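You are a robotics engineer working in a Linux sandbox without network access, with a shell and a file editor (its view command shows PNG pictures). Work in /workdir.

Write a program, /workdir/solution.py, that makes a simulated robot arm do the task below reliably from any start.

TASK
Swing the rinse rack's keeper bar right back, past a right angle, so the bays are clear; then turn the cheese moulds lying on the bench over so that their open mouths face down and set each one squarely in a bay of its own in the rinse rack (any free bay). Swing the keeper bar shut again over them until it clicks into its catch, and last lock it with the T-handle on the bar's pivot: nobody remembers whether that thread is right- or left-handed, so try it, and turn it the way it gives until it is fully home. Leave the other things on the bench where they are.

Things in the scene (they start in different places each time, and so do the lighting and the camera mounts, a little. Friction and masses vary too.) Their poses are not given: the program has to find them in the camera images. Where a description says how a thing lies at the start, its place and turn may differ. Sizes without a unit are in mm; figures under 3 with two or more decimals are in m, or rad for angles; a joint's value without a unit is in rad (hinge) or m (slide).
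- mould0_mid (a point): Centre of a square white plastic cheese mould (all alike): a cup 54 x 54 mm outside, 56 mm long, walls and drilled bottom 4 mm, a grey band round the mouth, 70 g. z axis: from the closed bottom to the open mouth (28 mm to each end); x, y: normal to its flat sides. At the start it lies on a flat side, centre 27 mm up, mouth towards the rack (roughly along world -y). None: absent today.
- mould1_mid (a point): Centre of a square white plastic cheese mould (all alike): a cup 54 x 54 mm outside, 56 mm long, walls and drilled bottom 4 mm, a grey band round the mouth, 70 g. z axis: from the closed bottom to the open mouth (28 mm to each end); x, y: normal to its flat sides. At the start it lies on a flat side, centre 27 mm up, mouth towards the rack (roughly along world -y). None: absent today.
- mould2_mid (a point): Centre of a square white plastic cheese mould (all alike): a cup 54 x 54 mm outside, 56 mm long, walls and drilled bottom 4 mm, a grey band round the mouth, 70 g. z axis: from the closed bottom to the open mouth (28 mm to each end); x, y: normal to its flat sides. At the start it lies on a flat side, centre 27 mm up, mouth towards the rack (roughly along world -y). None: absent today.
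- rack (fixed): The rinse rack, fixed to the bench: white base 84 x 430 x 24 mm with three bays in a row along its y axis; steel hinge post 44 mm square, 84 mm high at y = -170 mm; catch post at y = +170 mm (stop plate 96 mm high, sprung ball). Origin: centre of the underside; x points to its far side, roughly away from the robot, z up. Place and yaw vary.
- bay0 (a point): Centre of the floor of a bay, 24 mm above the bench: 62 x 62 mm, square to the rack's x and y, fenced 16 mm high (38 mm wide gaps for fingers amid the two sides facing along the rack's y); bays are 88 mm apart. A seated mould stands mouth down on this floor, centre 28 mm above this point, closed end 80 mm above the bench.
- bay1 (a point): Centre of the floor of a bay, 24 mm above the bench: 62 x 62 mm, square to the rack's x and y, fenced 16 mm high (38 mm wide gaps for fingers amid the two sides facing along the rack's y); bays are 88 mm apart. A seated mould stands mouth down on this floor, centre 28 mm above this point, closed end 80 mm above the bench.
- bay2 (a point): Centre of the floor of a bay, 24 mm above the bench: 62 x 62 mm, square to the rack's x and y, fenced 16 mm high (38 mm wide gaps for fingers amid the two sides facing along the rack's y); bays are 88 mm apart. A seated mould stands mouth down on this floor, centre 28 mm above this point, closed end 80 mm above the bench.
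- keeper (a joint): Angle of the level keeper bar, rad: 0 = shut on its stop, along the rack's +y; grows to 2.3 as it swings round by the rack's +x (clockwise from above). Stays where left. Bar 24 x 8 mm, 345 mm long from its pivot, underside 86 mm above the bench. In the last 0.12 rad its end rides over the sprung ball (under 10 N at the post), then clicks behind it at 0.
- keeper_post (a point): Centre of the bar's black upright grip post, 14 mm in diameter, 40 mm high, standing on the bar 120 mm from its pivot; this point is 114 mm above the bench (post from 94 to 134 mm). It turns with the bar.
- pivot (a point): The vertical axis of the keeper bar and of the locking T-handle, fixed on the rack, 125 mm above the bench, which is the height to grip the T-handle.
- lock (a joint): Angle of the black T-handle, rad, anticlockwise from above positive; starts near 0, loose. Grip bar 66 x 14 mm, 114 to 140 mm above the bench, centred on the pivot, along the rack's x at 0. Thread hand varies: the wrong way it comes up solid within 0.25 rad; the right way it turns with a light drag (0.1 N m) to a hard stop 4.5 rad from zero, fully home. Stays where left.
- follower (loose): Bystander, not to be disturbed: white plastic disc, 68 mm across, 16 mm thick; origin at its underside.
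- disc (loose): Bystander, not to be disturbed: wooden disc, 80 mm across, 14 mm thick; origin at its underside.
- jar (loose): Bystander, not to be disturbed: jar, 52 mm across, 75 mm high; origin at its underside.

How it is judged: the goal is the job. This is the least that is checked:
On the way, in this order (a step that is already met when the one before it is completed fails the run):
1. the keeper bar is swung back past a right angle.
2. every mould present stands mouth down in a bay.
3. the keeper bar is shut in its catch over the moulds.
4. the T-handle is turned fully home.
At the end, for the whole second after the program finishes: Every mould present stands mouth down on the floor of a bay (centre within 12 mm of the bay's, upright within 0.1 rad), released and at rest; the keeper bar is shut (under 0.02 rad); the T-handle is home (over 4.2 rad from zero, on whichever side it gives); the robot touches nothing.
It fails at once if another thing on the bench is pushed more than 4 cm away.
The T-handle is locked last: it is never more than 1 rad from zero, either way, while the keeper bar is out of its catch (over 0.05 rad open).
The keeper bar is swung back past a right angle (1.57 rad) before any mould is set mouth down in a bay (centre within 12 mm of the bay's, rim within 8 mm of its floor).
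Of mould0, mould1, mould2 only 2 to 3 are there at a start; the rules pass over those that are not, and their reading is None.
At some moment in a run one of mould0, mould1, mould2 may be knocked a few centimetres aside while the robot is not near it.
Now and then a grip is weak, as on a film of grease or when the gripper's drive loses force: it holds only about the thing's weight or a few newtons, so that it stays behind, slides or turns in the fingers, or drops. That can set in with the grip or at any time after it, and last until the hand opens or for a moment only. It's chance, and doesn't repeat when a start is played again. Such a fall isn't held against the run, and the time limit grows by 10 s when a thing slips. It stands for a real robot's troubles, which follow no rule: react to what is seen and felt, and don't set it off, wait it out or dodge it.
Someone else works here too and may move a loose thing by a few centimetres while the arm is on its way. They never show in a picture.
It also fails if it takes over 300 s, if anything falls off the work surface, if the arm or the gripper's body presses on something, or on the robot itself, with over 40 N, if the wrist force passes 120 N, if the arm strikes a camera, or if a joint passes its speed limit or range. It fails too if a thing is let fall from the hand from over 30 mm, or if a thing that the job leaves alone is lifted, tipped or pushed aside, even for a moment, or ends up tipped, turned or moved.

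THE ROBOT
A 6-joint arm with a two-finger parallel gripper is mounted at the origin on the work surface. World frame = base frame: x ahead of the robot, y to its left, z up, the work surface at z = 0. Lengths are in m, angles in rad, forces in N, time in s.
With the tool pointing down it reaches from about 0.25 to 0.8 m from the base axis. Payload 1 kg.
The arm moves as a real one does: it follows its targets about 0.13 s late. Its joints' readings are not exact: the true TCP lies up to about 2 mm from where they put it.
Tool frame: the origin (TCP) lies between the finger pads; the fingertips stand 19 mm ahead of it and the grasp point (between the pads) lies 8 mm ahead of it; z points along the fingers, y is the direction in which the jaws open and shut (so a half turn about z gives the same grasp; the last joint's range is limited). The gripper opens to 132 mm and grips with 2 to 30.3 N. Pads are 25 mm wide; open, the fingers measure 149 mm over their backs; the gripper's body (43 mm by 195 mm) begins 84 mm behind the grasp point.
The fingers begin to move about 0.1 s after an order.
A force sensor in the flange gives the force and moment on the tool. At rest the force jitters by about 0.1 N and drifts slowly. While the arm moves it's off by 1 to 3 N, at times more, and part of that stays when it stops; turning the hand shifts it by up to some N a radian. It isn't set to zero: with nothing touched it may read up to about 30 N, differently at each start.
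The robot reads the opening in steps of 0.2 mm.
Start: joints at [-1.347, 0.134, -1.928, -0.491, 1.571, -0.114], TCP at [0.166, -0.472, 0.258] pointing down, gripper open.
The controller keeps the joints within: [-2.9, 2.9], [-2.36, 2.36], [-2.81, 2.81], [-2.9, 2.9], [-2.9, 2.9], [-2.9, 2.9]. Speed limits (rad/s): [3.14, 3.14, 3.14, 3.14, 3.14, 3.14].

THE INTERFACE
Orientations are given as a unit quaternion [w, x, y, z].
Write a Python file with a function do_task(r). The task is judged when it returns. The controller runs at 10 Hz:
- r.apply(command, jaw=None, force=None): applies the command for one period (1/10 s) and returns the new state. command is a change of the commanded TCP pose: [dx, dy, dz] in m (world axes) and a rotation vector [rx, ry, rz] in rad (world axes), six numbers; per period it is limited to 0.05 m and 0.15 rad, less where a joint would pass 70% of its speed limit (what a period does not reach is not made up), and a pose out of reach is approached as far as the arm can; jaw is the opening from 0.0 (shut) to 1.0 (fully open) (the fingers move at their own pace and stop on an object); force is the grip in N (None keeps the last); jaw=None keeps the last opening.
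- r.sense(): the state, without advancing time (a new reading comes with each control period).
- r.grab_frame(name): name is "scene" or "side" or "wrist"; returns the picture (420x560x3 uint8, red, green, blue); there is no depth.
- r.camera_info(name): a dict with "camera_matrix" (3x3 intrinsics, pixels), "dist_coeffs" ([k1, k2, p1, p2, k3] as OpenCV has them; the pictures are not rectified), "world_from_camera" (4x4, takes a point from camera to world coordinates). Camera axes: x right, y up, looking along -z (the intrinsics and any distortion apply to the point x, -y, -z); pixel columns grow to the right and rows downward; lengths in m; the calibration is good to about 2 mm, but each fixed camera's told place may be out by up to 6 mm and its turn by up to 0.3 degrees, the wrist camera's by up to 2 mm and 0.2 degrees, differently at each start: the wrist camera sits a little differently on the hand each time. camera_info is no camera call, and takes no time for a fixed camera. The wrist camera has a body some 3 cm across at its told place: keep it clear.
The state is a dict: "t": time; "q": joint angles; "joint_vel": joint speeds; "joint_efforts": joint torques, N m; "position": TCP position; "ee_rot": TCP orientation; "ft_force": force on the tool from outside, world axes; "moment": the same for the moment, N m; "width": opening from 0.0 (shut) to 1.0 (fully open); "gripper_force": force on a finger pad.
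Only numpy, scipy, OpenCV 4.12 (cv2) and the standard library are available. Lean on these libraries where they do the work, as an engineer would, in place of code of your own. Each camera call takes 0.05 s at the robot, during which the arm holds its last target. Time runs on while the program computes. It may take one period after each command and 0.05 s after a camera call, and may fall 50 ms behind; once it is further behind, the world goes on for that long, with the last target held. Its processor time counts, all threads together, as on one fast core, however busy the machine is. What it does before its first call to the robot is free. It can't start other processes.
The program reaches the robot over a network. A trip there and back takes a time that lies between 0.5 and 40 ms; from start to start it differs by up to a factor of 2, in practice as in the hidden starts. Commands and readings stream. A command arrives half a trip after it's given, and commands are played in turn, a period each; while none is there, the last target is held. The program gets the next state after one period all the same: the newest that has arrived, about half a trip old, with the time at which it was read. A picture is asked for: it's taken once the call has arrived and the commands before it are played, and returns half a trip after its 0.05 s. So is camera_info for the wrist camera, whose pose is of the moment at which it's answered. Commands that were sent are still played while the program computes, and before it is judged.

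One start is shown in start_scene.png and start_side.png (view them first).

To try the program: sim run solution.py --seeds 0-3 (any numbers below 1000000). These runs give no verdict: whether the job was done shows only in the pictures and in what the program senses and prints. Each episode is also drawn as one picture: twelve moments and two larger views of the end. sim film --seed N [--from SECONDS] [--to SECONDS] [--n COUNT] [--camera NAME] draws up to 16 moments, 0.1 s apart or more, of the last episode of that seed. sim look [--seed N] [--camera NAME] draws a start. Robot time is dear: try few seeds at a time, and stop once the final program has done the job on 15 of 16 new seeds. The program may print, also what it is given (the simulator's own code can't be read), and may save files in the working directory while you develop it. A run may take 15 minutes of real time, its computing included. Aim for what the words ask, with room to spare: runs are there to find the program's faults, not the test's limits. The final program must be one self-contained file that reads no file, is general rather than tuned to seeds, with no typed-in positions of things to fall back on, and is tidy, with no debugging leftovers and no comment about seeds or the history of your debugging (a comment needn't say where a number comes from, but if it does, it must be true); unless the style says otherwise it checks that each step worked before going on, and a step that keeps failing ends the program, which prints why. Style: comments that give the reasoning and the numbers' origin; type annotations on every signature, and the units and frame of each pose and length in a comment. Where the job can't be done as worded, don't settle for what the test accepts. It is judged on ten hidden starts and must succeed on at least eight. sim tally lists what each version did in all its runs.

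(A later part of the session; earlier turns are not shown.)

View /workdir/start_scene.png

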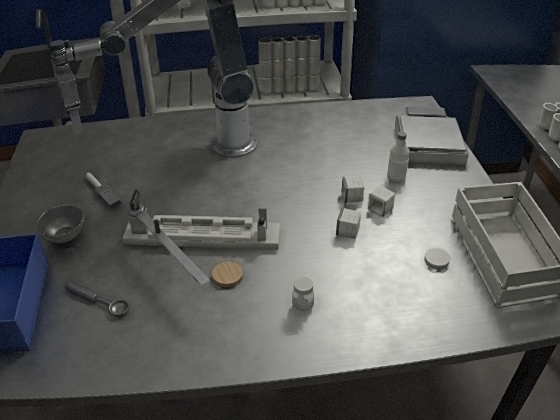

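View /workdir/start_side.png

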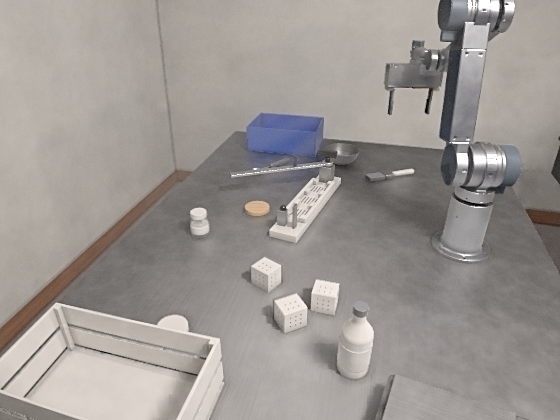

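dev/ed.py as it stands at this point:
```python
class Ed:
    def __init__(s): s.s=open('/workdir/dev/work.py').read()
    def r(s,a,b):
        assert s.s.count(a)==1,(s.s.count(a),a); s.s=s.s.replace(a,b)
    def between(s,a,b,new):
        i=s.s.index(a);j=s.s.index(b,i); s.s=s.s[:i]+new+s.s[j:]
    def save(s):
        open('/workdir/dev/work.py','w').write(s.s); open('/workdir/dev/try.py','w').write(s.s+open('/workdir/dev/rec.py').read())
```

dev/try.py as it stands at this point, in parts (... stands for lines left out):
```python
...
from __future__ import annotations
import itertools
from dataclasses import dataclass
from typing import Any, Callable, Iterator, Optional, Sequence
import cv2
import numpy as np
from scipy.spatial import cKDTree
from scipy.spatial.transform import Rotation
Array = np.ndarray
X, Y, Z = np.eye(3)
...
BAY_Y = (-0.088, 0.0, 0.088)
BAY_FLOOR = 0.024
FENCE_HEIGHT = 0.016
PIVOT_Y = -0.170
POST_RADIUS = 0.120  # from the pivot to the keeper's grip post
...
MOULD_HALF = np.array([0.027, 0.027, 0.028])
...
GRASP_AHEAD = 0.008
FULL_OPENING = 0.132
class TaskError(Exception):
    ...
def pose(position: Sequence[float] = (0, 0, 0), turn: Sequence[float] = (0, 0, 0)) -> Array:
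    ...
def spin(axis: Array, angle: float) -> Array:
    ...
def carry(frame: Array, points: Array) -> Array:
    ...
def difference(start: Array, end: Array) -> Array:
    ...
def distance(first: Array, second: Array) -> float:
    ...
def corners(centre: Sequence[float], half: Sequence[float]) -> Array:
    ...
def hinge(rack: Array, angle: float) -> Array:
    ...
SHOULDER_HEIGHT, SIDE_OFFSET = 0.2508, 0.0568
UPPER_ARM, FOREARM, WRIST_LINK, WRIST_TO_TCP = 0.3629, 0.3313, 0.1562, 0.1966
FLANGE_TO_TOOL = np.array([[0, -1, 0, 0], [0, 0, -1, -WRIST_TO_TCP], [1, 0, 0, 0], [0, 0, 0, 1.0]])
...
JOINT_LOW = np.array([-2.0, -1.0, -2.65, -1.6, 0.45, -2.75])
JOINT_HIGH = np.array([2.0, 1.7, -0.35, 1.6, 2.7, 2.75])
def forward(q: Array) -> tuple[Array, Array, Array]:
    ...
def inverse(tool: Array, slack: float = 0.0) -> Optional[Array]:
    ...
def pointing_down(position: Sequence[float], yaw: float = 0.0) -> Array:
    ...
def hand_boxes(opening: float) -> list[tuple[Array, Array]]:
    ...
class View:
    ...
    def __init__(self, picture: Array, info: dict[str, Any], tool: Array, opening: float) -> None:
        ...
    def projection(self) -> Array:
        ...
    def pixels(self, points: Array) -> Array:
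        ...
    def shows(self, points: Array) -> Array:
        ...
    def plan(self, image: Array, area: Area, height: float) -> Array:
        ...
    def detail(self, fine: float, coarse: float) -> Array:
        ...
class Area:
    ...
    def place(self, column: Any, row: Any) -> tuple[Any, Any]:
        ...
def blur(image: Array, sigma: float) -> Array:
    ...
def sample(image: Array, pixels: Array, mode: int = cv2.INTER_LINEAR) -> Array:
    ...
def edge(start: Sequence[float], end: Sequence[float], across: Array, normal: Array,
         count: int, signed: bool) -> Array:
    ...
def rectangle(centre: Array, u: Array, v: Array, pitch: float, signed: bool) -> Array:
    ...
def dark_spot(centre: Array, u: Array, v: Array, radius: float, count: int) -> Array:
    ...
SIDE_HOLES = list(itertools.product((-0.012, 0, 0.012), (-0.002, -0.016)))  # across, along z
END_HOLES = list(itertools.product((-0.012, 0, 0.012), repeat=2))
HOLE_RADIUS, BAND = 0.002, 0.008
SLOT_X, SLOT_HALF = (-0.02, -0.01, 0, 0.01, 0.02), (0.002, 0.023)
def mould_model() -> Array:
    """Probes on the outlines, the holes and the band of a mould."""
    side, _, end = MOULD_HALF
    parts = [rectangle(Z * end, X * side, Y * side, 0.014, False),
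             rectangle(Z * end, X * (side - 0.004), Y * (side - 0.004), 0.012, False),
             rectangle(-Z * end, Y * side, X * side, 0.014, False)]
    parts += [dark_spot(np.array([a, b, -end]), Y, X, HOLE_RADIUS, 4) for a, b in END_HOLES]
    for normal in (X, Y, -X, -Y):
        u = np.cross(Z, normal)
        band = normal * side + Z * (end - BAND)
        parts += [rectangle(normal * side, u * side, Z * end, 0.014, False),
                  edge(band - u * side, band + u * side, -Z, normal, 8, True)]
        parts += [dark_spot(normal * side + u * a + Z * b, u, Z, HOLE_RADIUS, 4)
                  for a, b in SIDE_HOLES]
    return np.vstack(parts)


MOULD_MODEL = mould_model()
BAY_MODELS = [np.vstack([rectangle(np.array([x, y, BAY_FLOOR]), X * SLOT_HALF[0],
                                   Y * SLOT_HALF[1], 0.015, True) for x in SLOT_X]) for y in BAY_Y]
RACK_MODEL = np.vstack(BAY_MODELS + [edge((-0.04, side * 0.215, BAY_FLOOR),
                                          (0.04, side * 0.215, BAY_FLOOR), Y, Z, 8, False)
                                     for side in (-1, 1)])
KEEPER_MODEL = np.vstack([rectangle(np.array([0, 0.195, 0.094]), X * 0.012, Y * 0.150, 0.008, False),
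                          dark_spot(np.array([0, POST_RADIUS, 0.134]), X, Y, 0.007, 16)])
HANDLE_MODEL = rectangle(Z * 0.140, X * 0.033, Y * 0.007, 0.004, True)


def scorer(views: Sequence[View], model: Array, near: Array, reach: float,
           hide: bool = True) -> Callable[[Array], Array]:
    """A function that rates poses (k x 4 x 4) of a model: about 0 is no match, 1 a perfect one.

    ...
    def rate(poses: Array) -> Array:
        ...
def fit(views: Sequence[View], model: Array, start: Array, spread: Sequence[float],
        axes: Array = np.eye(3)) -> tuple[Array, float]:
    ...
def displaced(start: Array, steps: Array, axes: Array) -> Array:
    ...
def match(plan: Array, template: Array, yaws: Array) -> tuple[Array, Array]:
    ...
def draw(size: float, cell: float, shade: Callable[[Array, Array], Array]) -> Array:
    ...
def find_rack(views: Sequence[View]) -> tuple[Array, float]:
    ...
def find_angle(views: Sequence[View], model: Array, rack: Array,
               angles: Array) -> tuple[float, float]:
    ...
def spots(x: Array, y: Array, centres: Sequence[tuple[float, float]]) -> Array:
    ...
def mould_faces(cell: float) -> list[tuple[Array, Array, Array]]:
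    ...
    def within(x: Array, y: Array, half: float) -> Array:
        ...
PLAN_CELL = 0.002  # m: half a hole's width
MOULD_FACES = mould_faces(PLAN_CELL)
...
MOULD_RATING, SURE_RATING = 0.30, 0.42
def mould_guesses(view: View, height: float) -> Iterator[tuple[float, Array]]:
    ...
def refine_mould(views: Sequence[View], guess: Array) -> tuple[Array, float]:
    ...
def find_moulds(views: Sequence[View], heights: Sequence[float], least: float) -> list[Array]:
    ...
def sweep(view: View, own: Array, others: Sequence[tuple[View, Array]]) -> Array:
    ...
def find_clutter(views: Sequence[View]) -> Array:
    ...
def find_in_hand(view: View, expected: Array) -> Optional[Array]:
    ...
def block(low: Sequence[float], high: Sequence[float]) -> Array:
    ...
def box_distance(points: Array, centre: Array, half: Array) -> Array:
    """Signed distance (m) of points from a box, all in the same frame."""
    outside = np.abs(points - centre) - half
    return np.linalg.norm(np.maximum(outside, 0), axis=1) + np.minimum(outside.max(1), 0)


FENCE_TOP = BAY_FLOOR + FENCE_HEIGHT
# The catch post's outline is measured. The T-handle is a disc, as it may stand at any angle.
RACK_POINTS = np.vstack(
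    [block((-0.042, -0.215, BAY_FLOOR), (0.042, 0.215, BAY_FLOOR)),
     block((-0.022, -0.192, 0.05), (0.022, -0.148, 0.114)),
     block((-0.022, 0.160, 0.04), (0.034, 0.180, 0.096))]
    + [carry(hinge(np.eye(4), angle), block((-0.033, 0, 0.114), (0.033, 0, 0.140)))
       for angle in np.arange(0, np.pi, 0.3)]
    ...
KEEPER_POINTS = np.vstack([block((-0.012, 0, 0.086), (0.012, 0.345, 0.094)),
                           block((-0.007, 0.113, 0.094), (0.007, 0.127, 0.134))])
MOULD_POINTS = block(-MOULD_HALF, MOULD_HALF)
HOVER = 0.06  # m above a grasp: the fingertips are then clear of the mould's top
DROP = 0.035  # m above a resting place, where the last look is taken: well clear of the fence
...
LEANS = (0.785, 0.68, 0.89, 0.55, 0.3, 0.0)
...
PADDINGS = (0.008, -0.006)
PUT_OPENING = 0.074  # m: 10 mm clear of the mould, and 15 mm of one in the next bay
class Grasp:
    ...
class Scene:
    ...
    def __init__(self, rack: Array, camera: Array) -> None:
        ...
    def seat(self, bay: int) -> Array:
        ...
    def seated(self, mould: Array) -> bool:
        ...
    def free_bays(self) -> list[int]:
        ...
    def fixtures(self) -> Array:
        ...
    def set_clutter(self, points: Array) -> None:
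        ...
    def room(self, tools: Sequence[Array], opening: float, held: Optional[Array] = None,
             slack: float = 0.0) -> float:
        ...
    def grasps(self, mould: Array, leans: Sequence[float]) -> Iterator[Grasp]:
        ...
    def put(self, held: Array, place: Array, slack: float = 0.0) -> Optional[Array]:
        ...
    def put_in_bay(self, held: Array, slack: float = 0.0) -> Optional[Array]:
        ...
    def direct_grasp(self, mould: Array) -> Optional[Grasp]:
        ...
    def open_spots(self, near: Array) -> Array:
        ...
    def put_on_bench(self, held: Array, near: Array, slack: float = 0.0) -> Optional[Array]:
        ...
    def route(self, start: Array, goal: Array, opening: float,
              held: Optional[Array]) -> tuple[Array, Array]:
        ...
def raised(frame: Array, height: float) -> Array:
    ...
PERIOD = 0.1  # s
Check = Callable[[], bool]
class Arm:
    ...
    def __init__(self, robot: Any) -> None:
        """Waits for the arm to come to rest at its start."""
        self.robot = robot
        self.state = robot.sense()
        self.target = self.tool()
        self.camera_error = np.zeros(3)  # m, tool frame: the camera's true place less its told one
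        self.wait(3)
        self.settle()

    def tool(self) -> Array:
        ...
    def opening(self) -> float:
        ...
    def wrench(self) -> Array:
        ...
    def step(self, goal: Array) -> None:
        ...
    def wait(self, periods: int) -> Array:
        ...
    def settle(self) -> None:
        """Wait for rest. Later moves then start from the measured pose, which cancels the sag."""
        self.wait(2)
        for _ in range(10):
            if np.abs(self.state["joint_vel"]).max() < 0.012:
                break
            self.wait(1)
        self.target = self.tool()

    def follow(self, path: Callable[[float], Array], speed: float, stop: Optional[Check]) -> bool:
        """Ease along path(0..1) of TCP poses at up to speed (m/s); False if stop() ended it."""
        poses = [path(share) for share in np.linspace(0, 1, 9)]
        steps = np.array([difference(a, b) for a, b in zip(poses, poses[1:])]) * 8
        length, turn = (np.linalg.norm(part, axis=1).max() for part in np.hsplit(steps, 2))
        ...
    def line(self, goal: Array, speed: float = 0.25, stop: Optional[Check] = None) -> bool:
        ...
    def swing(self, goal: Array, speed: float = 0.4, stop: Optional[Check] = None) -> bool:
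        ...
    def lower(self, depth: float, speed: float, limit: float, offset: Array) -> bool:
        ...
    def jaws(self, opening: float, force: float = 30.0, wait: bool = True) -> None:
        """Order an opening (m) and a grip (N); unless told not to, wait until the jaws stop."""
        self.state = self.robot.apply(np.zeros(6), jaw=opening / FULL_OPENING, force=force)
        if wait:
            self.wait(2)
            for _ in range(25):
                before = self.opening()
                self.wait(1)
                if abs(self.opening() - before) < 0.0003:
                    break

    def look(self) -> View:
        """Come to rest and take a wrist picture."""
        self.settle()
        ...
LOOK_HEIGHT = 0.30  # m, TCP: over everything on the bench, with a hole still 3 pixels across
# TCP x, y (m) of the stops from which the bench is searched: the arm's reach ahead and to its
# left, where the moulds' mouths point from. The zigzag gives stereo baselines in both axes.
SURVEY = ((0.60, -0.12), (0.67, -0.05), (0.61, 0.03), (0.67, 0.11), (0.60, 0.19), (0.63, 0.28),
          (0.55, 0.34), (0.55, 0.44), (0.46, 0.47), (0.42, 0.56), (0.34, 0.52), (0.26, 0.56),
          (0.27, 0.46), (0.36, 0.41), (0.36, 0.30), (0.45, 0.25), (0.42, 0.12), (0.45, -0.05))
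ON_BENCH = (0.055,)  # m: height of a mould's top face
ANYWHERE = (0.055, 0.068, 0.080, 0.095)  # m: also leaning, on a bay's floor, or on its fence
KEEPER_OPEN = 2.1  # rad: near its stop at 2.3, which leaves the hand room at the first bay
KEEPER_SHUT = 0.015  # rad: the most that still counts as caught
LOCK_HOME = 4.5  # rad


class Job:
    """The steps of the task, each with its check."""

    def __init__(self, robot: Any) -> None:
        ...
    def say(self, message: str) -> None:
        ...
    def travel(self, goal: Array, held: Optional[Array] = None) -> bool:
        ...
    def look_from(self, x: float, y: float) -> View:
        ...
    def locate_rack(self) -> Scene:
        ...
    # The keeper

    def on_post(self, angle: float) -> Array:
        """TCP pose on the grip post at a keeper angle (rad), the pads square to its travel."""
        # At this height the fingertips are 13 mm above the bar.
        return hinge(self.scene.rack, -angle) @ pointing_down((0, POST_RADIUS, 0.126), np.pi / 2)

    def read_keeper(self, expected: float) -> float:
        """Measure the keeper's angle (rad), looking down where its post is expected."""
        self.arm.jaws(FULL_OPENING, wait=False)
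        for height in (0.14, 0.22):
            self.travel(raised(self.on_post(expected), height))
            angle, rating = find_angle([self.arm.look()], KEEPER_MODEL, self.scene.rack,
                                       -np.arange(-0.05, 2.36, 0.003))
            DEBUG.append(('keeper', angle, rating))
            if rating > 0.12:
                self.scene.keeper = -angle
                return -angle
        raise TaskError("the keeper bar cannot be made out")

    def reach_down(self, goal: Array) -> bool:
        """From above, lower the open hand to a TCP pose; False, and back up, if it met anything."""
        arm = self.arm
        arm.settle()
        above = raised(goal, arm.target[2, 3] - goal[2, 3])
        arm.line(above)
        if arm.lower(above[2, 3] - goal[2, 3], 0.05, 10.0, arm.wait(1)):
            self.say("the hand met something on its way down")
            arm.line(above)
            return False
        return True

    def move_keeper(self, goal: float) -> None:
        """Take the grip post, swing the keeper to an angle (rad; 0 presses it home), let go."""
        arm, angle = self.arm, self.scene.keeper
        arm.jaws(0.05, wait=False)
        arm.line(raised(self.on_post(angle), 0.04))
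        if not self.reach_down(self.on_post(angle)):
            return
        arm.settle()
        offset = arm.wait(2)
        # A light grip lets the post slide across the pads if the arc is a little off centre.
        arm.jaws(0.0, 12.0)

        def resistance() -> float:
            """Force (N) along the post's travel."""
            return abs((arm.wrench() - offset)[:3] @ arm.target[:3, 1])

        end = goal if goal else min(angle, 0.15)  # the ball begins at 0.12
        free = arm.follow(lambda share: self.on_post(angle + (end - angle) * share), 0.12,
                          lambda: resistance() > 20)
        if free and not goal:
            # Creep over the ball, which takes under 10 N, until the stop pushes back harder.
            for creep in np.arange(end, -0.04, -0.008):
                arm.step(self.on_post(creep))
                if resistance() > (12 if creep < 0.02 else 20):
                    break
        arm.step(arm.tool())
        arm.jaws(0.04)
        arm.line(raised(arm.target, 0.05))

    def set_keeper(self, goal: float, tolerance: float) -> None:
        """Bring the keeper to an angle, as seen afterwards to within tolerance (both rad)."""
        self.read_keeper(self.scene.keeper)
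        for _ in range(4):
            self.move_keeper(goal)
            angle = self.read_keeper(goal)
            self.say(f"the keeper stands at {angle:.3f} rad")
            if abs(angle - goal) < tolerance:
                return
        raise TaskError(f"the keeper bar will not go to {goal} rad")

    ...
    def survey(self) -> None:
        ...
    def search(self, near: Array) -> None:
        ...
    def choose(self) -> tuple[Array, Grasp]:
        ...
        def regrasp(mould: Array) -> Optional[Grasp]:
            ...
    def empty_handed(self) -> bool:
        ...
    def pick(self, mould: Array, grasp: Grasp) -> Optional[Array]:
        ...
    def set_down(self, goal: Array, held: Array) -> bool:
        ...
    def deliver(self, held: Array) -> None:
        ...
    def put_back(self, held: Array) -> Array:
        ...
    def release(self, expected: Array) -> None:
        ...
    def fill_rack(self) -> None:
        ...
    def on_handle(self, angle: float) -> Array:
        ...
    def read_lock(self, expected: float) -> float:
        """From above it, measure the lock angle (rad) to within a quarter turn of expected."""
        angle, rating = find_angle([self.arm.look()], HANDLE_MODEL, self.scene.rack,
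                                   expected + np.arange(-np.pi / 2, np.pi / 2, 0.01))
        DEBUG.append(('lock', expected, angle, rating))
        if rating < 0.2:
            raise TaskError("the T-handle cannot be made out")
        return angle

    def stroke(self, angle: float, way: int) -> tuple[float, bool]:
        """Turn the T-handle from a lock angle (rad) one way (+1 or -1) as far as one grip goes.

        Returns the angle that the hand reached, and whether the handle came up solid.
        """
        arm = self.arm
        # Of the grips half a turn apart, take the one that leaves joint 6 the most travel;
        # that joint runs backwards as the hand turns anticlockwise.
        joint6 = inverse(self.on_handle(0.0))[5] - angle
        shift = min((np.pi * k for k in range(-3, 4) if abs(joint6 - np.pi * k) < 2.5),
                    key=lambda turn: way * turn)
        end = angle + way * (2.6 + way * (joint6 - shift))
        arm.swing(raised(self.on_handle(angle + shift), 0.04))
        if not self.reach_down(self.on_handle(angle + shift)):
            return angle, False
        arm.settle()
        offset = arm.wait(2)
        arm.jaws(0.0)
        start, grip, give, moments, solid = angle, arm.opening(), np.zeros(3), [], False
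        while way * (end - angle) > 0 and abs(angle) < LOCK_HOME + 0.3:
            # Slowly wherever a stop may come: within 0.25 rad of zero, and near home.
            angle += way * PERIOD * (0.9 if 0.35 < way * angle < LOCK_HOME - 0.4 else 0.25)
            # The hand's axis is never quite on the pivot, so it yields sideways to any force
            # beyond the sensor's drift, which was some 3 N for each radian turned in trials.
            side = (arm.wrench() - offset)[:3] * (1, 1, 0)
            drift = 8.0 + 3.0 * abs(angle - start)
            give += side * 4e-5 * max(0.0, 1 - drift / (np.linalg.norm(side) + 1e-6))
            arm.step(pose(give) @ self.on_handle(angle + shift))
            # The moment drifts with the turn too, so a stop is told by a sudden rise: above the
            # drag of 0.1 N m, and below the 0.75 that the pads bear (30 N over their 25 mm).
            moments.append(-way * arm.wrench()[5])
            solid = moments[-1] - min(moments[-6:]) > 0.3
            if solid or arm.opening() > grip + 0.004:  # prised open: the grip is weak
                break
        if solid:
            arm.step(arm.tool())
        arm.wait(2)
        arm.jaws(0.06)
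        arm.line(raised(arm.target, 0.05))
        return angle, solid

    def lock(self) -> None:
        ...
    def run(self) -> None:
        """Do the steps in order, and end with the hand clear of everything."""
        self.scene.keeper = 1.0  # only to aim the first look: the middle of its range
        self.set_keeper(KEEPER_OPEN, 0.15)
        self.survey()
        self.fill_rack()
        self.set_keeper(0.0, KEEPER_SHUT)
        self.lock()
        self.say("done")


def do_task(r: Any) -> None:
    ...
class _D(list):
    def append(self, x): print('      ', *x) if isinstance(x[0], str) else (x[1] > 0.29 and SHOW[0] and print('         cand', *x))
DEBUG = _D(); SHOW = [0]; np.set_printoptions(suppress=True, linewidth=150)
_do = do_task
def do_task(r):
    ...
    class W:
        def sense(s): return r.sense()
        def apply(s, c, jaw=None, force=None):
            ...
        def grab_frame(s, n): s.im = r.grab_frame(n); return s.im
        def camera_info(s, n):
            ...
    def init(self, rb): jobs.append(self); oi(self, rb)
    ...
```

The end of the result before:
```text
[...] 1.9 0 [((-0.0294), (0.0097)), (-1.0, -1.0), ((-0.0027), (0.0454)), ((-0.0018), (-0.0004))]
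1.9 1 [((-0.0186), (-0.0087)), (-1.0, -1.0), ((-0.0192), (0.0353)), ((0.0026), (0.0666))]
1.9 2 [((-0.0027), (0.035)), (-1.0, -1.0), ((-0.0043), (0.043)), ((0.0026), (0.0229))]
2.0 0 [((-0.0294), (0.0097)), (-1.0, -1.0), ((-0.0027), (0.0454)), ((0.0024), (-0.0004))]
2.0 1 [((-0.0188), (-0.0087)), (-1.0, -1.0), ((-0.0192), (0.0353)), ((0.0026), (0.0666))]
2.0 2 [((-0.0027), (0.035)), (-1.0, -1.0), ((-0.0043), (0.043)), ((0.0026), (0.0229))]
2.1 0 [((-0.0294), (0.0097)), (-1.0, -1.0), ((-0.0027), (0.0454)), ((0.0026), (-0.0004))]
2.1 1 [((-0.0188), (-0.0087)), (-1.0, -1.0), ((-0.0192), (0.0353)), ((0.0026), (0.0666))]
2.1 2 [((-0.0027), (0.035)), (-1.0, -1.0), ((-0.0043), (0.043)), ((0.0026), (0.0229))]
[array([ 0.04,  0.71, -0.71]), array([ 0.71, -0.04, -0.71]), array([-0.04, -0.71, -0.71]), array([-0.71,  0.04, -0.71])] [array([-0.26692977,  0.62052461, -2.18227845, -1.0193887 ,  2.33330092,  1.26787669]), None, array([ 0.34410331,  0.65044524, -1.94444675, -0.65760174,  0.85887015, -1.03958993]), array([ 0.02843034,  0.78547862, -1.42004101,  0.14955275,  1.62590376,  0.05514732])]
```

```bash
cd /workdir; cat > dev/e4.py <<'E'
from ed import Ed
e=Ed()
e.r("The T-handle is a disc, as it may stand at any angle.","The T-handle may stand anywhere within its free play.")
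e.r('''block((-0.033, 0, 0.114), (0.033, 0, 0.140)))
       for angle in np.arange(0, np.pi, 0.3)]''','''block((-0.033, -0.007, 0.114), (0.033, 0.007, 0.140)))
       for angle in (-0.25, 0.25)]''')
e.between("KEEPER_MODEL =","HANDLE_MODEL",'''# The bar's edges alone could be mistaken for the rack's, so the black post counts for as much.
KEEPER_MODEL = np.vstack([edge((x, 0.04, 0.094), (x, 0.29, 0.094), X, Z, 30, False)
                          for x in (-0.012, 0.012)]
                         + [dark_spot(np.array([0, POST_RADIUS, z]), X, Y, 0.007, 16)
                            for z in (0.100, 0.117, 0.134)])
''')
e.between("    def read_keeper","    def reach_down",'''    def read_keeper(self, expected: float) -> float:
        """Measure the keeper's angle (rad) in two views from above where it is expected."""
        self.arm.jaws(FULL_OPENING, wait=False)
        views = []
        for angle in (expected - 0.3, expected + 0.1):
            self.travel(raised(self.on_post(np.clip(angle, -0.3, KEEPER_OPEN)), 0.14))
            views.append(self.arm.look())
        angle, rating = find_angle(views, KEEPER_MODEL, self.scene.rack,
                                   -np.arange(-0.05, 2.36, 0.003))
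        DEBUG.append(('keeper', angle, rating))
        if rating < 0.15:  # half the least that it rated in trial pictures
            raise TaskError("the keeper bar cannot be made out")
        self.scene.keeper = -angle
        return -angle

''')
e.r("(end - angle) * share), 0.12,\n                          lambda: resistance() > 20)","(end - angle) * share), 0.09,\n                          lambda: resistance() > 22)")
e.r("        free = arm.follow(","        gripped = arm.opening() > 0.010  # the post is 14 mm thick\n        free = gripped and arm.follow(")
e.r("        arm.step(arm.tool())\n        arm.jaws(0.04)","        arm.wait(2)\n        arm.step(arm.tool())  # stop pressing, so that the hand does not spring as it opens\n        arm.jaws(0.04)")
e.r("KEEPER_OPEN = 2.1  # rad: near its stop at 2.3, which leaves the hand room at the first bay","KEEPER_OPEN = 2.05  # rad: well past a right angle, to leave the hand room at the first bay")
e.r("KEEPER_SHUT = 0.015  # rad: the most that still counts as caught","KEEPER_SHUT = 0.015  # rad: what the camera's error may make of a bar on its stop")
e.r("if abs(angle - goal) < tolerance:","if abs(max(angle, 0.0) - goal) < tolerance:")
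e.r("self.set_keeper(KEEPER_OPEN, 0.15)","self.set_keeper(KEEPER_OPEN, 0.08)")
e.r('''        """Wait for rest. Later moves then start from the measured pose, which cancels the sag."""''','''        """Wait for rest, and correct the record of the target if the arm is not there."""''')
e.r('''                break
            self.wait(1)
        self.target = self.tool()
''','''                break
            self.wait(1)
        # Friction in the joints leaves up to 2 mm; more means that a command was cut short.
        error = difference(self.target, self.tool())
        if np.linalg.norm(error[:3]) > 0.003 or np.linalg.norm(error[3:]) > 0.015:
            DEBUG.append(('resync', (error * 1e3).round(1)))
            self.target = self.tool()
''')
e.r('''        self.wait(3)
        self.settle()
''','''        self.wait(6)
        self.target = self.tool()
''')
e.save()
E
python3 dev/e4.py; sim run dev/try.py --seeds 0-1 > dev/log.txt;  sim run dev/try.py --seeds 4-5 >> dev/log.txt; grep -vE '^ +(hover|there|lock|released) ' dev/log.txt
```

```text
seed 0: stopped at 259.16 s: the program stopped with an error, or used up its computing time (259.16 s, 16.18 s of it while the program computed)
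  peaks (forces smoothed over 0.04 s; joint_speed as a share of its limit): {'wrist_N': 20.95, 'joint_speed': 0.46}; upsets: ['mould0 knocked at 52.8 s']
  printed:
    Traceback (most recent call last):
      File "/workdir/dev/try.py", line 1330, in do_task
        pickle.dump((log, fr, sc and dict(sc.__dict__), jobs[0].arm.camera_error), open(name, 'wb'))
        ~~~~~~~~~~~^^^^^^^^^^^^^^^^^^^^^^^^^^^^^^^^^^^^^^^^^^^^^^^^^^^^^^^^^^^^^^^^^^^^^^^^^^^^^^^^^
    OSError: [Errno 27] File too large
           cal [ 569.9 -106.2    0.9   -1.4   -0.2] [ 0.2 -0.1 -0.1 -0.2  0.3 -0.8 -0.  -0.2  0.9] [-0.1923 -0.1917 -0.1941]
           keeper -0.2770000000000003 0.3647646903991699
           keeper -2.017000000000002 0.2997450651945891
      26.1 s  the keeper stands at 2.017 rad
      47.4 s  found 3 moulds
           hand 0.67 [-0.2  0.  -0.9 -0.   2.6 -0. ]
           hand 0.67 [ 0.9 -0.   0.5  0.  30.5  0. ]
           set 0.0144 [-1.25  2.04 14.15  0.7   2.45 -0.34]
      64.7 s  the mould landed too high
           hand 0.67 [-0.7 -0.   0.5 -0.  -8.2 -0. ]
           set 0.0143 [-0.84  1.97 12.53  0.62  2.21 -0.25]
      67.3 s  the mould landed too high
           hand 0.67 [ 1.  -0.  -0.1 -0.  26.9 -0. ]
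           set 0.0134 [-1.32  1.76 10.56  0.47  1.88 -0.22]
      69.9 s  the mould landed too high
           hand 0.67 [ -0.2  -0.   -0.5   0.  -16.8  -0. ]
           set 0.014 [-1.53  2.26 13.81  0.6   2.5  -0.24]
      72.6 s  the mould landed too high
           hand 0.66 [-0.8  0.1  1.6  0.   2.   0. ]
           set 0.0136 [-1.73  2.02 11.65  0.36  2.08 -0.3 ]
      75.1 s  the mould landed too high
           hand 0.67 [ 0.1 -0.  -0.9  0.  -9.2 -0. ]
           set 0.0004 [-2.44  1.5  11.41  0.33  1.7  -0.08]
      79.9 s  set a mould in a bay
      84.0 s  the mould is not where it was
           hand 0.21 [-15.1   1.2  -1.4   0.   -0.8  -0. ]
      94.2 s  the mould slipped out of the hand
           hand 0.66 [ -1.2  -0.1  -0.4  -0.  -11.7   0. ]
           hand 0.67 [ 1.8  0.   0.3  0.  55.9  0. ]
           set 0.0139 [-2.19  0.6  12.9   0.57  2.32 -0.07]
     111.9 s  the mould landed too high
           hand 0.67 [ -0.4  -0.   -0.6  -0.  -23.7  -0. ]
           set 0.0152 [-1.38  0.38  9.46  0.4   1.68 -0.05]
     114.3 s  the mould landed too high
           hand 0.67 [-0.1  0.   0.3  0.   0.4 -0. ]
           set 0.0152 [-2.09  0.61  9.27  0.4   1.7  -0.03]
     116.8 s  the mould landed too high
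           hand 0.67 [ -0.1  -0.   -0.7   0.  -14.8   0. ]
           set 0.0161 [-1.56  0.57  7.    0.35  1.35 -0.03]
     119.3 s  the mould landed too high
           hand 0.67 [-0.4  0.1  1.1 -0.   4.  -0. ]
           set 0.0155 [-1.88  1.23 11.53  0.46  2.01 -0.11]
     121.8 s  the mould landed too high
           hand 0.67 [ 0.2 -0.  -1.   0.  -9.9 -0. ]
           set 0.0007 [-1.39  0.31  6.97  0.24  0.98 -0.  ]
     126.5 s  set a mould in a bay
           hand 0.57 [-0.1 -0.  -0.3 -0.   3.9  0. ]
           hand 0.63 [ -0.8  -0.    1.    0.  -16.3   0. ]
           set -0.0002 [-0.71 -0.59  8.85  0.08  0.33  0.03]
     141.2 s  set a mould down to grasp it another way
           hand 0.66 [ 0.5 -0.  -0.9 -0.   7.3  0. ]
           hand 0.66 [ 0.1 -0.   0.7  0.  14.4  0. ]
           set 0.0151 [-1.62 -0.1   8.55  0.39  1.56  0.09]
     152.8 s  the mould landed too high
           hand 0.66 [-0.4 -0.   0.7 -0.   3.3 -0. ]
           set 0.0142 [-1.07  0.41 12.28  0.41  2.16 -0.01]
     155.3 s  the mould landed too high
           hand 0.65 [-0.4 -0.1  0.2  0.  -9.1  0. ]
           set 0.0144 [-2.49  0.22 14.93  0.41  2.65  0.08]
     157.9 s  the mould landed too high
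           hand 0.66 [-0.2 -0.  -0.1 -0.  -6.7 -0. ]
           set 0.0143 [-1.28 -0.57 13.14  0.32  2.43  0.1 ]
     160.5 s  the mould landed too high
           hand 0.66 [-0.4  0.1  0.4 -0.  -8.8 -0. ]
           set 0.0144 [-1.65 -0.29 14.7   0.31  2.63 -0.  ]
     163.1 s  the mould landed too high
           hand 0.66 [ 1.4 -0.  -1.   0.  29.5  0. ]
           set 0.012 [-0.84 -0.22 12.43  0.31  2.2   0.12]
     165.9 s  the mould landed too high
           hand 0.65 [ -1.5  -0.1   0.5  -0.  -41.9  -0. ]
           hand 0.66 [ 0.2 -0.1 -0.1 -0.   4.  -0. ]
           set 0.0142 [-3.1   0.36 15.36  0.48  2.79  0.01]
     169.3 s  the mould landed too high
           hand 0.66 [-0.1 -0.1  0.1 -0.   1.6 -0. ]
           set 0.0139 [-2.62  0.6  12.68  0.42  2.45 -0.  ]
     171.8 s  the mould landed too high
           hand 0.66 [-0.  -0.1 -0.2  0.  -6.6 -0. ]
           set 0.0141 [-1.69  0.12 13.74  0.44  2.42 -0.  ]
     174.3 s  the mould landed too high
           hand 0.66 [ 0.1 -0.1  0.   0.   5.7  0. ]
           resync [ 0.8 -0.9  3.5 -1.9 -6.7  0. ]
           set 0.0139 [-1.52  0.62 11.27  0.31  1.87  0.03]
     176.5 s  the mould landed too high
     176.5 s  the mould is put back to be taken afresh
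     190.5 s  the mould is not where it was
     199.3 s  the mould is not where it was
     207.9 s  the mould is not where it was
           resync [-0.9  0.5 -2.8  1.5  5.   0.5]
           hand 0.66 [-1.5 -0.  -2.7  0.  18.   0. ]
           set 0.0158 [-1.98  1.36  7.72  0.44  1.43 -0.14]
     219.4 s  the mould landed too high
           hand 0.65 [  0.1  -0.   -0.8   0.  -10.4  -0. ]
           set 0.0166 [-0.7   0.75  7.59  0.36  1.24 -0.09]
     221.6 s  the mould landed too high
           hand 0.65 [ 0.1  0.   0.2  0.   7.5 -0. ]
           set 0.0161 [-1.86  0.97 11.11  0.58  1.94 -0.17]
     223.9 s  the mould landed too high
           hand 0.65 [ 0.3 -0.   0.3 -0.  15.1  0. ]
           set 0.0154 [-1.08  1.    7.07  0.37  1.26 -0.11]
     226.4 s  the mould landed too high
           hand 0.65 [ -0.3  -0.   -0.2  -0.  -12.   -0. ]
           set 0.016 [-1.67  1.62 10.32  0.52  1.79 -0.16]
     228.8 s  the mould landed too high
           hand 0.66 [-0.   0.  -0.5  0.  -7.2  0. ]
           set 0.0007 [-2.2   1.42 11.7   0.44  1.62 -0.05]
     233.5 s  set a mould in a bay
           hand 0.65 [ 0.4 -0.  -0.1  0.  14.4  0. ]
           hand 0.65 [ 0.1 -0.1  0.   0.  -2.   0. ]
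           set 0.0114 [-1.59 -0.23 16.1   0.41  2.71  0.06]
     243.0 s  the mould landed too high
           hand 0.61 [ -2.5  -0.1   1.9  -0.  -98.3  -0. ]
           set 0.0135 [-2.69  0.28 14.74  0.4   2.53  0.05]
     245.7 s  the mould landed too high
           hand 0.64 [  0.4   0.   -3.2  -0.  -51.   -0. ]
           set 0.0172 [-2.22  0.42 10.97  0.19  1.81 -0.  ]
     248.2 s  the mould landed too high
           hand 0.63 [-0.4  0.   0.6  0.  -0.4 -0. ]
           set 0.0171 [-1.6  -0.12  8.48  0.13  1.37  0.01]
     250.4 s  the mould landed too high
           hand 0.64 [ 0.3  0.  -0.4  0.   2.7  0. ]
           set 0.0172 [-1.5   0.01  8.71  0.14  1.44 -0.  ]
     252.9 s  the mould landed too high
           hand 0.64 [ 0.2  0.  -0.2  0.   0.8 -0. ]
           set 0.0012 [-1.49  0.11  6.11  0.05  1.01 -0.03]
     257.5 s  set a mould in a bay
    stopped: no loose mould can be reached without touching something else
    /workdir/dev/data/run_1626205.pkl
seed 1: ran (225.79 s, 10.62 s of it while the program computed)
  peaks (forces smoothed over 0.04 s; joint_speed as a share of its limit): {'wrist_N': 73.75, 'joint_speed': 0.51}; upsets: ['mould2 knocked at 44.2 s']
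  printed:
           cal [550.6 -74.8   0.4   0.4   0.2] [ 0.1  0.1 -0.1 -0.3 -0.  -1.1  0.1 -0.1  1.2] [0.1798 0.1768 0.1802]
           keeper -0.8740000000000008 0.26477764270923754
           resync [ 0.6 -2.   2.3  1.  -3.8 -2.4]
           resync [ 0.   3.  -0.2  1.6 -1.   5.2]
           keeper -2.014000000000002 0.251399799629494
      24.7 s  the keeper stands at 2.014 rad
           resync [-0.2 -2.8 -1.8  0.6  2.4 -5. ]
      45.8 s  found 2 moulds
           hand 0.64 [ 1.6 -0.2  0.   0.  11.7  0. ]
           hand 0.64 [-0.4 -0.1  1.5  0.   4.8  0. ]
           set 0.015 [-1.51  0.62 10.23 -0.34  1.82 -0.23]
      63.9 s  the mould landed too high
           hand 0.64 [-0.3 -0.2 -0.4  0.  -8.6  0. ]
           resync [-0.1  1.2  3.4  0.8 -3.2  1.8]
           set 0.0155 [-0.31  1.98 13.04 -0.28  2.25 -0.32]
      66.1 s  the mould landed too high
           resync [-0.4  1.3 -3.8  2.3  3.8  1.8]
           hand 0.64 [-0.1 -0.1  0.3 -0.   2.3 -0. ]
           set 0.0155 [-0.63  2.26 10.34 -0.06  1.79 -0.37]
      68.5 s  the mould landed too high
           hand 0.64 [ 0.4 -0.1 -0.8 -0.  -3.  -0. ]
           resync [ 0.7 -2.   3.3 -1.8 -5.2 -2.6]
           set 0.0157 [-0.83 -0.26 11.28 -0.49  2.03  0.06]
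      70.8 s  the mould landed too high
           resync [-0.8  0.9 -3.1 -0.3  4.8  0.3]
           hand 0.64 [-0.  -0.2 -0.2  0.  -2.   0. ]
           set 0.016 [-1.34  1.19  7.58 -0.15  1.28 -0.31]
      73.1 s  the mould landed too high
           hand 0.64 [ -0.3  -0.   -0.5  -0.  -21.9  -0. ]
           set 0.001 [-1.6   0.14 10.7  -0.47  2.02 -0.11]
      84.7 s  the mould is not where it was
           hand 0.1 [ 2.6 -2.7  5.7  0.  94.7  0. ]
      96.2 s  the mould slipped out of the hand
           hand 0.64 [ 0.5 -0.3  0.3  0.  21.5  0. ]
           hand 0.64 [ 0.2 -0.2 -0.3  0.  -6.4  0. ]
           set 0.0151 [-1.49  0.78  9.88 -0.22  1.72 -0.19]
     114.8 s  the mould landed too high
           hand 0.63 [ 0.7 -0.2  0.1 -0.  28.4 -0. ]
           set 0.0136 [-1.28  1.48 12.86 -0.27  2.33 -0.23]
     117.4 s  the mould landed too high
           hand 0.62 [ -1.   -0.2   1.1   0.  -14.3   0. ]
           set 0.0139 [-2.42  1.59 14.43 -0.27  2.53 -0.35]
     119.9 s  the mould landed too high
           hand 0.63 [  0.1  -0.2  -0.8   0.  -11.   -0. ]
           set 0.0147 [-1.44  0.44  8.11 -0.21  1.36 -0.13]
     122.5 s  the mould landed too high
           hand 0.63 [ 0.4 -0.3 -0.2  0.  13.5 -0. ]
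           set 0.014 [-2.82  1.69 15.31 -0.34  2.64 -0.43]
     125.0 s  the mould landed too high
           hand 0.62 [ -0.5  -0.1   0.4   0.  -11.    0. ]
           set 0.0001 [-1.76  0.37  6.14 -0.14  0.92 -0.05]
     129.7 s  set a mould in a bay
           hand 0.67 [ 0.4 -0.1 -0.2  0.  -1.8  0. ]
           set 0.0172 [-2.61 -0.17 10.96  1.22  0.87  0.3 ]
     142.3 s  the mould landed too high
           hand 0.67 [-0.3 -0.2  1.3  0.  13.4  0. ]
           set 0.0161 [-1.56  0.12  9.57  1.21  0.73  0.23]
     144.6 s  the mould landed too high
           hand 0.67 [ 0.2 -0.2 -0.4  0.   1.3 -0. ]
           set 0.0167 [-2.91 -0.68 13.77  1.83  1.15  0.43]
     147.1 s  the mould landed too high
           hand 0.66 [-0.5 -0.2  2.9 -0.  31.4  0. ]
           hand 0.67 [ 0.6 -0.4 -1.6  0.  -9.6 -0. ]
           resync [ 1.3 -0.4  2.8  0.3 -3.8  0.4]
           hand 0.67 [-0.4 -0.3  0.4 -0.  -0.6 -0. ]
           set 0.0157 [-2.98 -0.5  11.23  1.54  1.03  0.4 ]
     162.5 s  the mould landed too high
           resync [-1.7  0.5 -2.7  1.6  5.7 -0.8]
           hand 0.67 [ 0.2 -0.2  0.1  0.   7.9 -0. ]
           set 0.0161 [-1.92 -0.68 10.17  1.37  0.82  0.27]
     164.8 s  the mould landed too high
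           hand 0.66 [ 0.1 -0.2  0.4  0.  10.5 -0. ]
           hand 0.67 [  0.   -0.3  -1.2  -0.  -24.7   0. ]
           resync [ 1.7 -0.4  2.8 -1.6 -5.7  0.7]
           hand 0.67 [ -0.3  -0.2  -0.8   0.  -17.9   0. ]
           set 0.0004 [-2.74 -0.6   9.79  1.23  0.61  0.36]
     182.4 s  set a mould in a bay
     186.8 s  all 2 moulds are seated
           keeper -2.011000000000002 0.2339454491933187
           keeper -0.08200000000000011 0.3783124641135887
     202.7 s  the keeper stands at 0.082 rad
           keeper -0.08200000000000011 0.37671852111816406
     209.9 s  the keeper stands at 0.082 rad
           keeper -0.08200000000000011 0.3762097182097258
     217.1 s  the keeper stands at 0.082 rad
           keeper -0.08200000000000011 0.37691557848895035
     224.3 s  the keeper stands at 0.082 rad
    stopped: the keeper bar will not go to 0.0 rad
    /workdir/dev/data/run_1628998.pkl
seed 0 drawn, picture: /workdir/pics/film_19_0.png
seed 1 drawn, picture: /workdir/pics/film_19_1.png
2 run
seed 4: ran (139.29 s, 6.22 s of it while the program computed)
  peaks (forces smoothed over 0.04 s; joint_speed as a share of its limit): {'wrist_N': 39.55, 'joint_speed': 0.47}
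  printed:
           cal [444.   -1.9  -0.8  -1.2  -1.8] [ 0.1 -0.1 -0.5  0.   0.2  0.3 -0.1 -0.1  0.2] [-0.1655 -0.1654 -0.1647]
           keeper -0.8290000000000007 0.45184509842484083
           keeper -2.0200000000000022 0.4732728357668276
      24.3 s  the keeper stands at 2.020 rad
      45.2 s  found 2 moulds
           hand 0.66 [ 0.4 -0.5 -0.6  0.  10.1 -0. ]
           hand 0.66 [ 1.3 -0.5  0.7  0.  52.9  0. ]
           set -0.0 [-1.18  0.16  8.95  0.17  1.22  0.01]
      64.1 s  set a mould in a bay
           hand 0.64 [-0.1 -0.4 -0.6  0.   5.8 -0. ]
           hand 0.62 [-0.4 -0.4  1.4  0.   5.2  0. ]
           set 0.0 [-1.9  -1.16  9.21 -0.56  0.57 -0.  ]
      76.5 s  set a mould down to grasp it another way
           hand 0.66 [ 0.2 -0.4 -1.5  0.   2.5 -0. ]
           hand 0.66 [-0.  -0.4  1.4 -0.   6.2 -0. ]
           set -0.0 [-2.85  0.25 12.27  0.1   1.87  0.01]
      90.2 s  set a mould in a bay
      93.2 s  all 2 moulds are seated
           keeper -2.017000000000002 0.47297995178787794
           keeper 0.00199999999999996 0.42998070187038845
     109.9 s  the keeper stands at -0.002 rad
     117.5 s  the T-handle stands at -0.12 rad, solid
     126.0 s  the T-handle stands at 2.31 rad
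     137.9 s  the T-handle stands at 4.52 rad, solid
     137.9 s  done
    /workdir/dev/data/run_1642308.pkl
seed 5: stopped at 320.01 s: out of time (320.01 s, 7.82 s of it while the program computed)
  peaks (forces smoothed over 0.04 s; joint_speed as a share of its limit): {'wrist_N': 25.11, 'joint_speed': 0.48}; upsets: ['mould2 knocked at 80.4 s']
  printed:
           cal [553.8 -86.8  -2.   -1.8  -1.4] [ 0.1 -0.   0.3 -0.1  0.1  0.4  0.  -0.1 -0.7] [-0.0875 -0.0882 -0.0865]
           keeper -1.018000000000001 0.23353905147976345
           keeper -2.035000000000002 0.2918399528220848
      24.1 s  the keeper stands at 2.035 rad
      45.4 s  found 2 moulds
           hand 0.68 [-0.  -0.5 -1.5  0.   5.9 -0. ]
           hand 0.67 [-0.7 -0.4  1.9  0.   8.3  0. ]
           set 0.0153 [-1.75  1.03 10.88  0.28  2.   -0.13]
      63.6 s  the mould landed too high
           hand 0.67 [ 1.1 -0.5 -0.4  0.  35.5  0. ]
           set 0.0138 [-1.64  1.13 12.68  0.36  2.44 -0.17]
      66.1 s  the mould landed too high
           hand 0.67 [ -1.   -0.5   1.3   0.  -10.8   0. ]
           set 0.014 [-2.34  1.17 15.56  0.41  2.77 -0.15]
      68.7 s  the mould landed too high
           hand 0.67 [  0.   -0.5  -0.8   0.  -11.8   0. ]
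           set 0.0149 [-1.27  0.64  7.03  0.21  1.4  -0.09]
      71.2 s  the mould landed too high
           hand 0.67 [ 0.6 -0.4  0.4 -0.  23.5  0. ]
           set 0.0138 [-2.24  1.25 12.61  0.12  2.34 -0.3 ]
      73.8 s  the mould landed too high
           hand 0.67 [ -0.5  -0.4  -0.5   0.  -21.3   0. ]
           set 0.0006 [-1.6   0.57  7.01  0.14  1.1  -0.05]
      78.5 s  set a mould in a bay
           hand 0.55 [-0.3 -0.1  0.9  0.  -2.1  0. ]
           hand 0.65 [ 0.3 -0.7 -0.6  0.   6.  -0. ]
           set 0.0005 [-1.93 -0.75 10.57 -0.33  0.71  0.  ]
      91.0 s  set a mould down to grasp it another way
           hand 0.64 [ -0.1  -0.5  -1.4   0.  -12.7  -0. ]
           hand 0.63 [ 0.4 -0.5 -0.1  0.  10.4 -0. ]
           set 0.0166 [-2.26  0.47 11.72  0.44  2.05  0.02]
     102.8 s  the mould landed too high
           hand 0.63 [-0.5 -0.4  0.3 -0.  -0.6  0. ]
           set 0.0166 [-1.47  0.28 11.07  0.31  1.94 -0.05]
     105.2 s  the mould landed too high
           hand 0.63 [ 0.3 -0.5 -0.3 -0.  -0.7  0. ]
           set 0.0169 [-1.25  0.02  7.66  0.28  1.29  0.03]
     107.4 s  the mould landed too high
           hand 0.62 [ 0.1 -0.4 -0.1  0.  -1.7  0. ]
           set 0.017 [-1.18 -0.17  7.95  0.25  1.32  0.06]
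     109.7 s  the mould landed too high
           hand 0.63 [-0.  -0.5  0.1 -0.  -0.7 -0. ]
           set 0.017 [-1.18 -0.42  7.54  0.29  1.32  0.03]
     111.9 s  the mould landed too high
           hand 0.63 [-0.2 -0.5  0.2 -0.   1.9  0. ]
           set 0.001 [-3.36 -0.46 11.39  0.34  1.95  0.13]
     116.7 s  set a mould in a bay
           hand 0.2 [ 0.3 -1.   5.   0.  47.1 -0. ]
     126.7 s  the mould slipped out of the hand
           hand 0.7 [ 0.4 -0.5  1.7  0.  16.3 -0. ]
           hand 0.68 [ -0.   -0.6  -0.4  -0.  -10.2  -0. ]
           set 0.017 [-1.89  0.21  7.03 -1.02  0.57 -0.25]
     146.5 s  the mould landed too high
           hand 0.68 [-0.  -0.6 -0.1 -0.  -0.7  0. ]
           set 0.0169 [-1.36  0.65  6.83 -0.86  0.51 -0.2 ]
     149.0 s  the mould landed too high
           hand 0.68 [ 0.1 -0.6 -0.1  0.   1.  -0. ]
           resync [ 1.  -1.   2.8  0.9 -3.7 -0. ]
           hand 0.69 [-0.1 -0.6  0.7 -0.  10.6  0. ]
           set 0.0159 [-3.78 -0.05 12.01  1.83  0.73  0.55]
     157.7 s  the mould landed too high
           resync [-1.7  0.8 -2.9  2.6  5.6 -0.6]
           hand 0.7 [ 0.1 -0.4  0.4  0.  10.3  0. ]
           set 0.016 [-2.39  0.11  9.    1.36  0.47  0.3 ]
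     159.9 s  the mould landed too high
           hand 0.69 [ 0.2 -0.6 -0.2 -0.   5.3  0. ]
           set 0.0164 [-2.2   0.1   9.64  1.5   0.5   0.33]
     162.3 s  the mould landed too high
           hand 0.69 [ 0.1 -0.6 -0.  -0.   4.9  0. ]
           set 0.0008 [-2.45  0.17  9.4   1.4   0.5   0.37]
     166.9 s  set a mould down to grasp it another way
           hand 0.7 [ 0.1 -0.5  1.6  0.  16.1 -0. ]
           hand 0.68 [  0.4  -0.6  -1.    0.  -12.8  -0. ]
           set 0.0138 [-1.38 -0.28  7.42 -0.83  0.5  -0.16]
     179.6 s  the mould landed too high
           hand 0.69 [ 2.7 -0.5 -2.   0.  10.5 -0. ]
           set 0.0072 [ 4.   -0.49  0.64 -0.18 -0.63  0.6 ]
     182.4 s  the mould landed too high
           hand 0.69 [ 0.1 -0.6  0.  -0.   1.6  0. ]
           set 0.0172 [-1.87  1.28  9.33 -1.05  0.62 -0.33]
     184.7 s  the mould landed too high
           hand 0.69 [-0.  -0.6 -0.2 -0.  -5.2 -0. ]
           resync [ 1.7 -0.7  2.9 -2.5 -5.6  0.7]
           hand 0.69 [ 0.6 -0.7 -0.5 -0.  19.2 -0. ]
           set 0.0174 [-2.35  0.31  8.34  1.41  0.48  0.33]
     193.4 s  the mould landed too high
           resync [-1.8  0.8 -3.   2.7  6.  -0.9]
           hand 0.7 [-0.5 -0.3  1.1  0.   3.2  0. ]
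           hand 0.69 [-0.1 -0.7  0.1 -0.  -8.6  0. ]
           resync [ 1.8 -0.8  3.  -2.8 -6.   0.8]
           hand 0.69 [-0.5 -0.5  0.2 -0.  -8.4  0. ]
           hand 0.69 [ 0.6 -0.7 -0.9  0.  -2.9 -0. ]
           set 0.0176 [-1.03 -0.11  5.64 -0.85  0.45 -0.2 ]
     214.9 s  the mould landed too high
           resync [-1.7  0.5 -2.7 -1.8 -1.9 -0.6]
           hand 0.69 [-0.  -0.6  0.1 -0.   0.8  0. ]
           set 0.0017 [-1.71  0.35  5.7  -0.86  0.44 -0.24]
     219.6 s  set a mould down to grasp it another way
           hand 0.69 [ 0.4 -0.4 -0.5 -0.  13.2  0. ]
           resync [ 1.7 -0.5  2.7 -1.7 -1.9  0.5]
           hand 0.69 [-0.3 -0.4  1.   0.  10.3 -0. ]
           hand 0.68 [  0.4  -0.5  -1.4  -0.  -13.8   0. ]
           set 0.0177 [-1.29  0.14  7.46 -1.08  0.62 -0.25]
     238.5 s  the mould landed too high
           hand 0.68 [-0.2 -0.3  0.5  0.   2.2  0. ]
           hand 0.69 [-0.  -0.5  0.6  0.  16.2 -0. ]
           resync [-1.4 -1.1 -3.   3.3  4.7 -3.2]
           set 0.0157 [-2.67 -1.3  11.22  1.44  0.58  0.38]
     247.4 s  the mould landed too high
           hand 0.69 [ 0.  -0.4  0.3  0.   6.  -0. ]
           set 0.016 [-2.46  0.47  9.23  1.39  0.51  0.34]
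     249.9 s  the mould landed too high
           hand 0.69 [ 0.2 -0.4 -0.  -0.   8.1  0. ]
           set 0.0164 [-2.19 -0.57  9.33  1.18  0.48  0.31]
     252.3 s  the mould landed too high
           hand 0.7 [ 0.2 -0.3 -0.1  0.   5.2 -0. ]
           set 0.0167 [-1.66  0.55  9.92  1.5   0.45  0.27]
     254.7 s  the mould landed too high
           hand 0.69 [ 0.1 -0.4  0.2 -0.   7.4  0. ]
           set 0.001 [-2.18 -0.88  9.53  1.19  0.3   0.27]
     259.4 s  set a mould down to grasp it another way
           hand 0.7 [-1.  -0.4 -1.  -0.   0.3 -0. ]
           set 0.017 [-3.41  0.37 11.17  1.45  0.7   0.4 ]
     265.4 s  the mould landed too high
           hand 0.69 [ 0.2 -0.5  0.9 -0.  22.   0. ]
           set 0.0159 [ 3.31 -1.22  0.38 -0.2  -0.57 -0.44]
     267.7 s  the mould landed too high
           resync [-0.   3.2  0.3 -1.3  1.2  5. ]
           hand 0.69 [-0.1 -0.4  0.8  0.  10.1 -0. ]
           set 0.0164 [-2.45  1.79  9.44  1.73  0.53  0.35]
     270.1 s  the mould landed too high
           hand 0.69 [ 0.1 -0.5  0.1  0.   2.  -0. ]
           set 0.0164 [-1.75 -0.15  9.27  1.28  0.48  0.31]
     272.6 s  the mould landed too high
           hand 0.69 [ 0.4 -0.6 -0.3  0.   9.2 -0. ]
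           set 0.0171 [-1.83  0.65  8.4   1.33  0.42  0.26]
     274.8 s  the mould landed too high
           hand 0.69 [-0.6 -0.4  0.6 -0.  -9.4  0. ]
           hand 0.68 [  0.2  -0.7  -1.1  -0.  -19.6   0. ]
           set 0.0016 [-1.41 -0.31  5.42 -0.88  0.35 -0.22]
     285.9 s  set a mould down to grasp it another way
           resync [ 0.6 -2.6  1.5  0.8  1.6 -3.6]
           hand 0.69 [ 2.4 -0.4 -0.9  0.   5.5  0. ]
           hand 0.7 [ 0.2 -0.6  0.1 -0.  16.8  0. ]
           hand 0.68 [ -0.1  -0.5  -0.    0.  -13.8  -0. ]
           hand 0.7 [ 0.2 -0.6 -0.   0.  16.7 -0. ]
           set 0.0169 [-1.96  0.23  9.12  1.39  0.5   0.33]
     311.6 s  the mould landed too high
           hand 0.7 [-0.2 -0.3  0.6  0.   2.1 -0. ]
           set 0.0161 [-2.01  0.09  8.84  1.37  0.5   0.29]
     313.9 s  the mould landed too high
           hand 0.7 [-0.2 -0.2  0.5  0.   2.4 -0. ]
seed 4 drawn, picture: /workdir/pics/film_21_4.png
seed 5 drawn, picture: /workdir/pics/film_21_5.png
2 run
```

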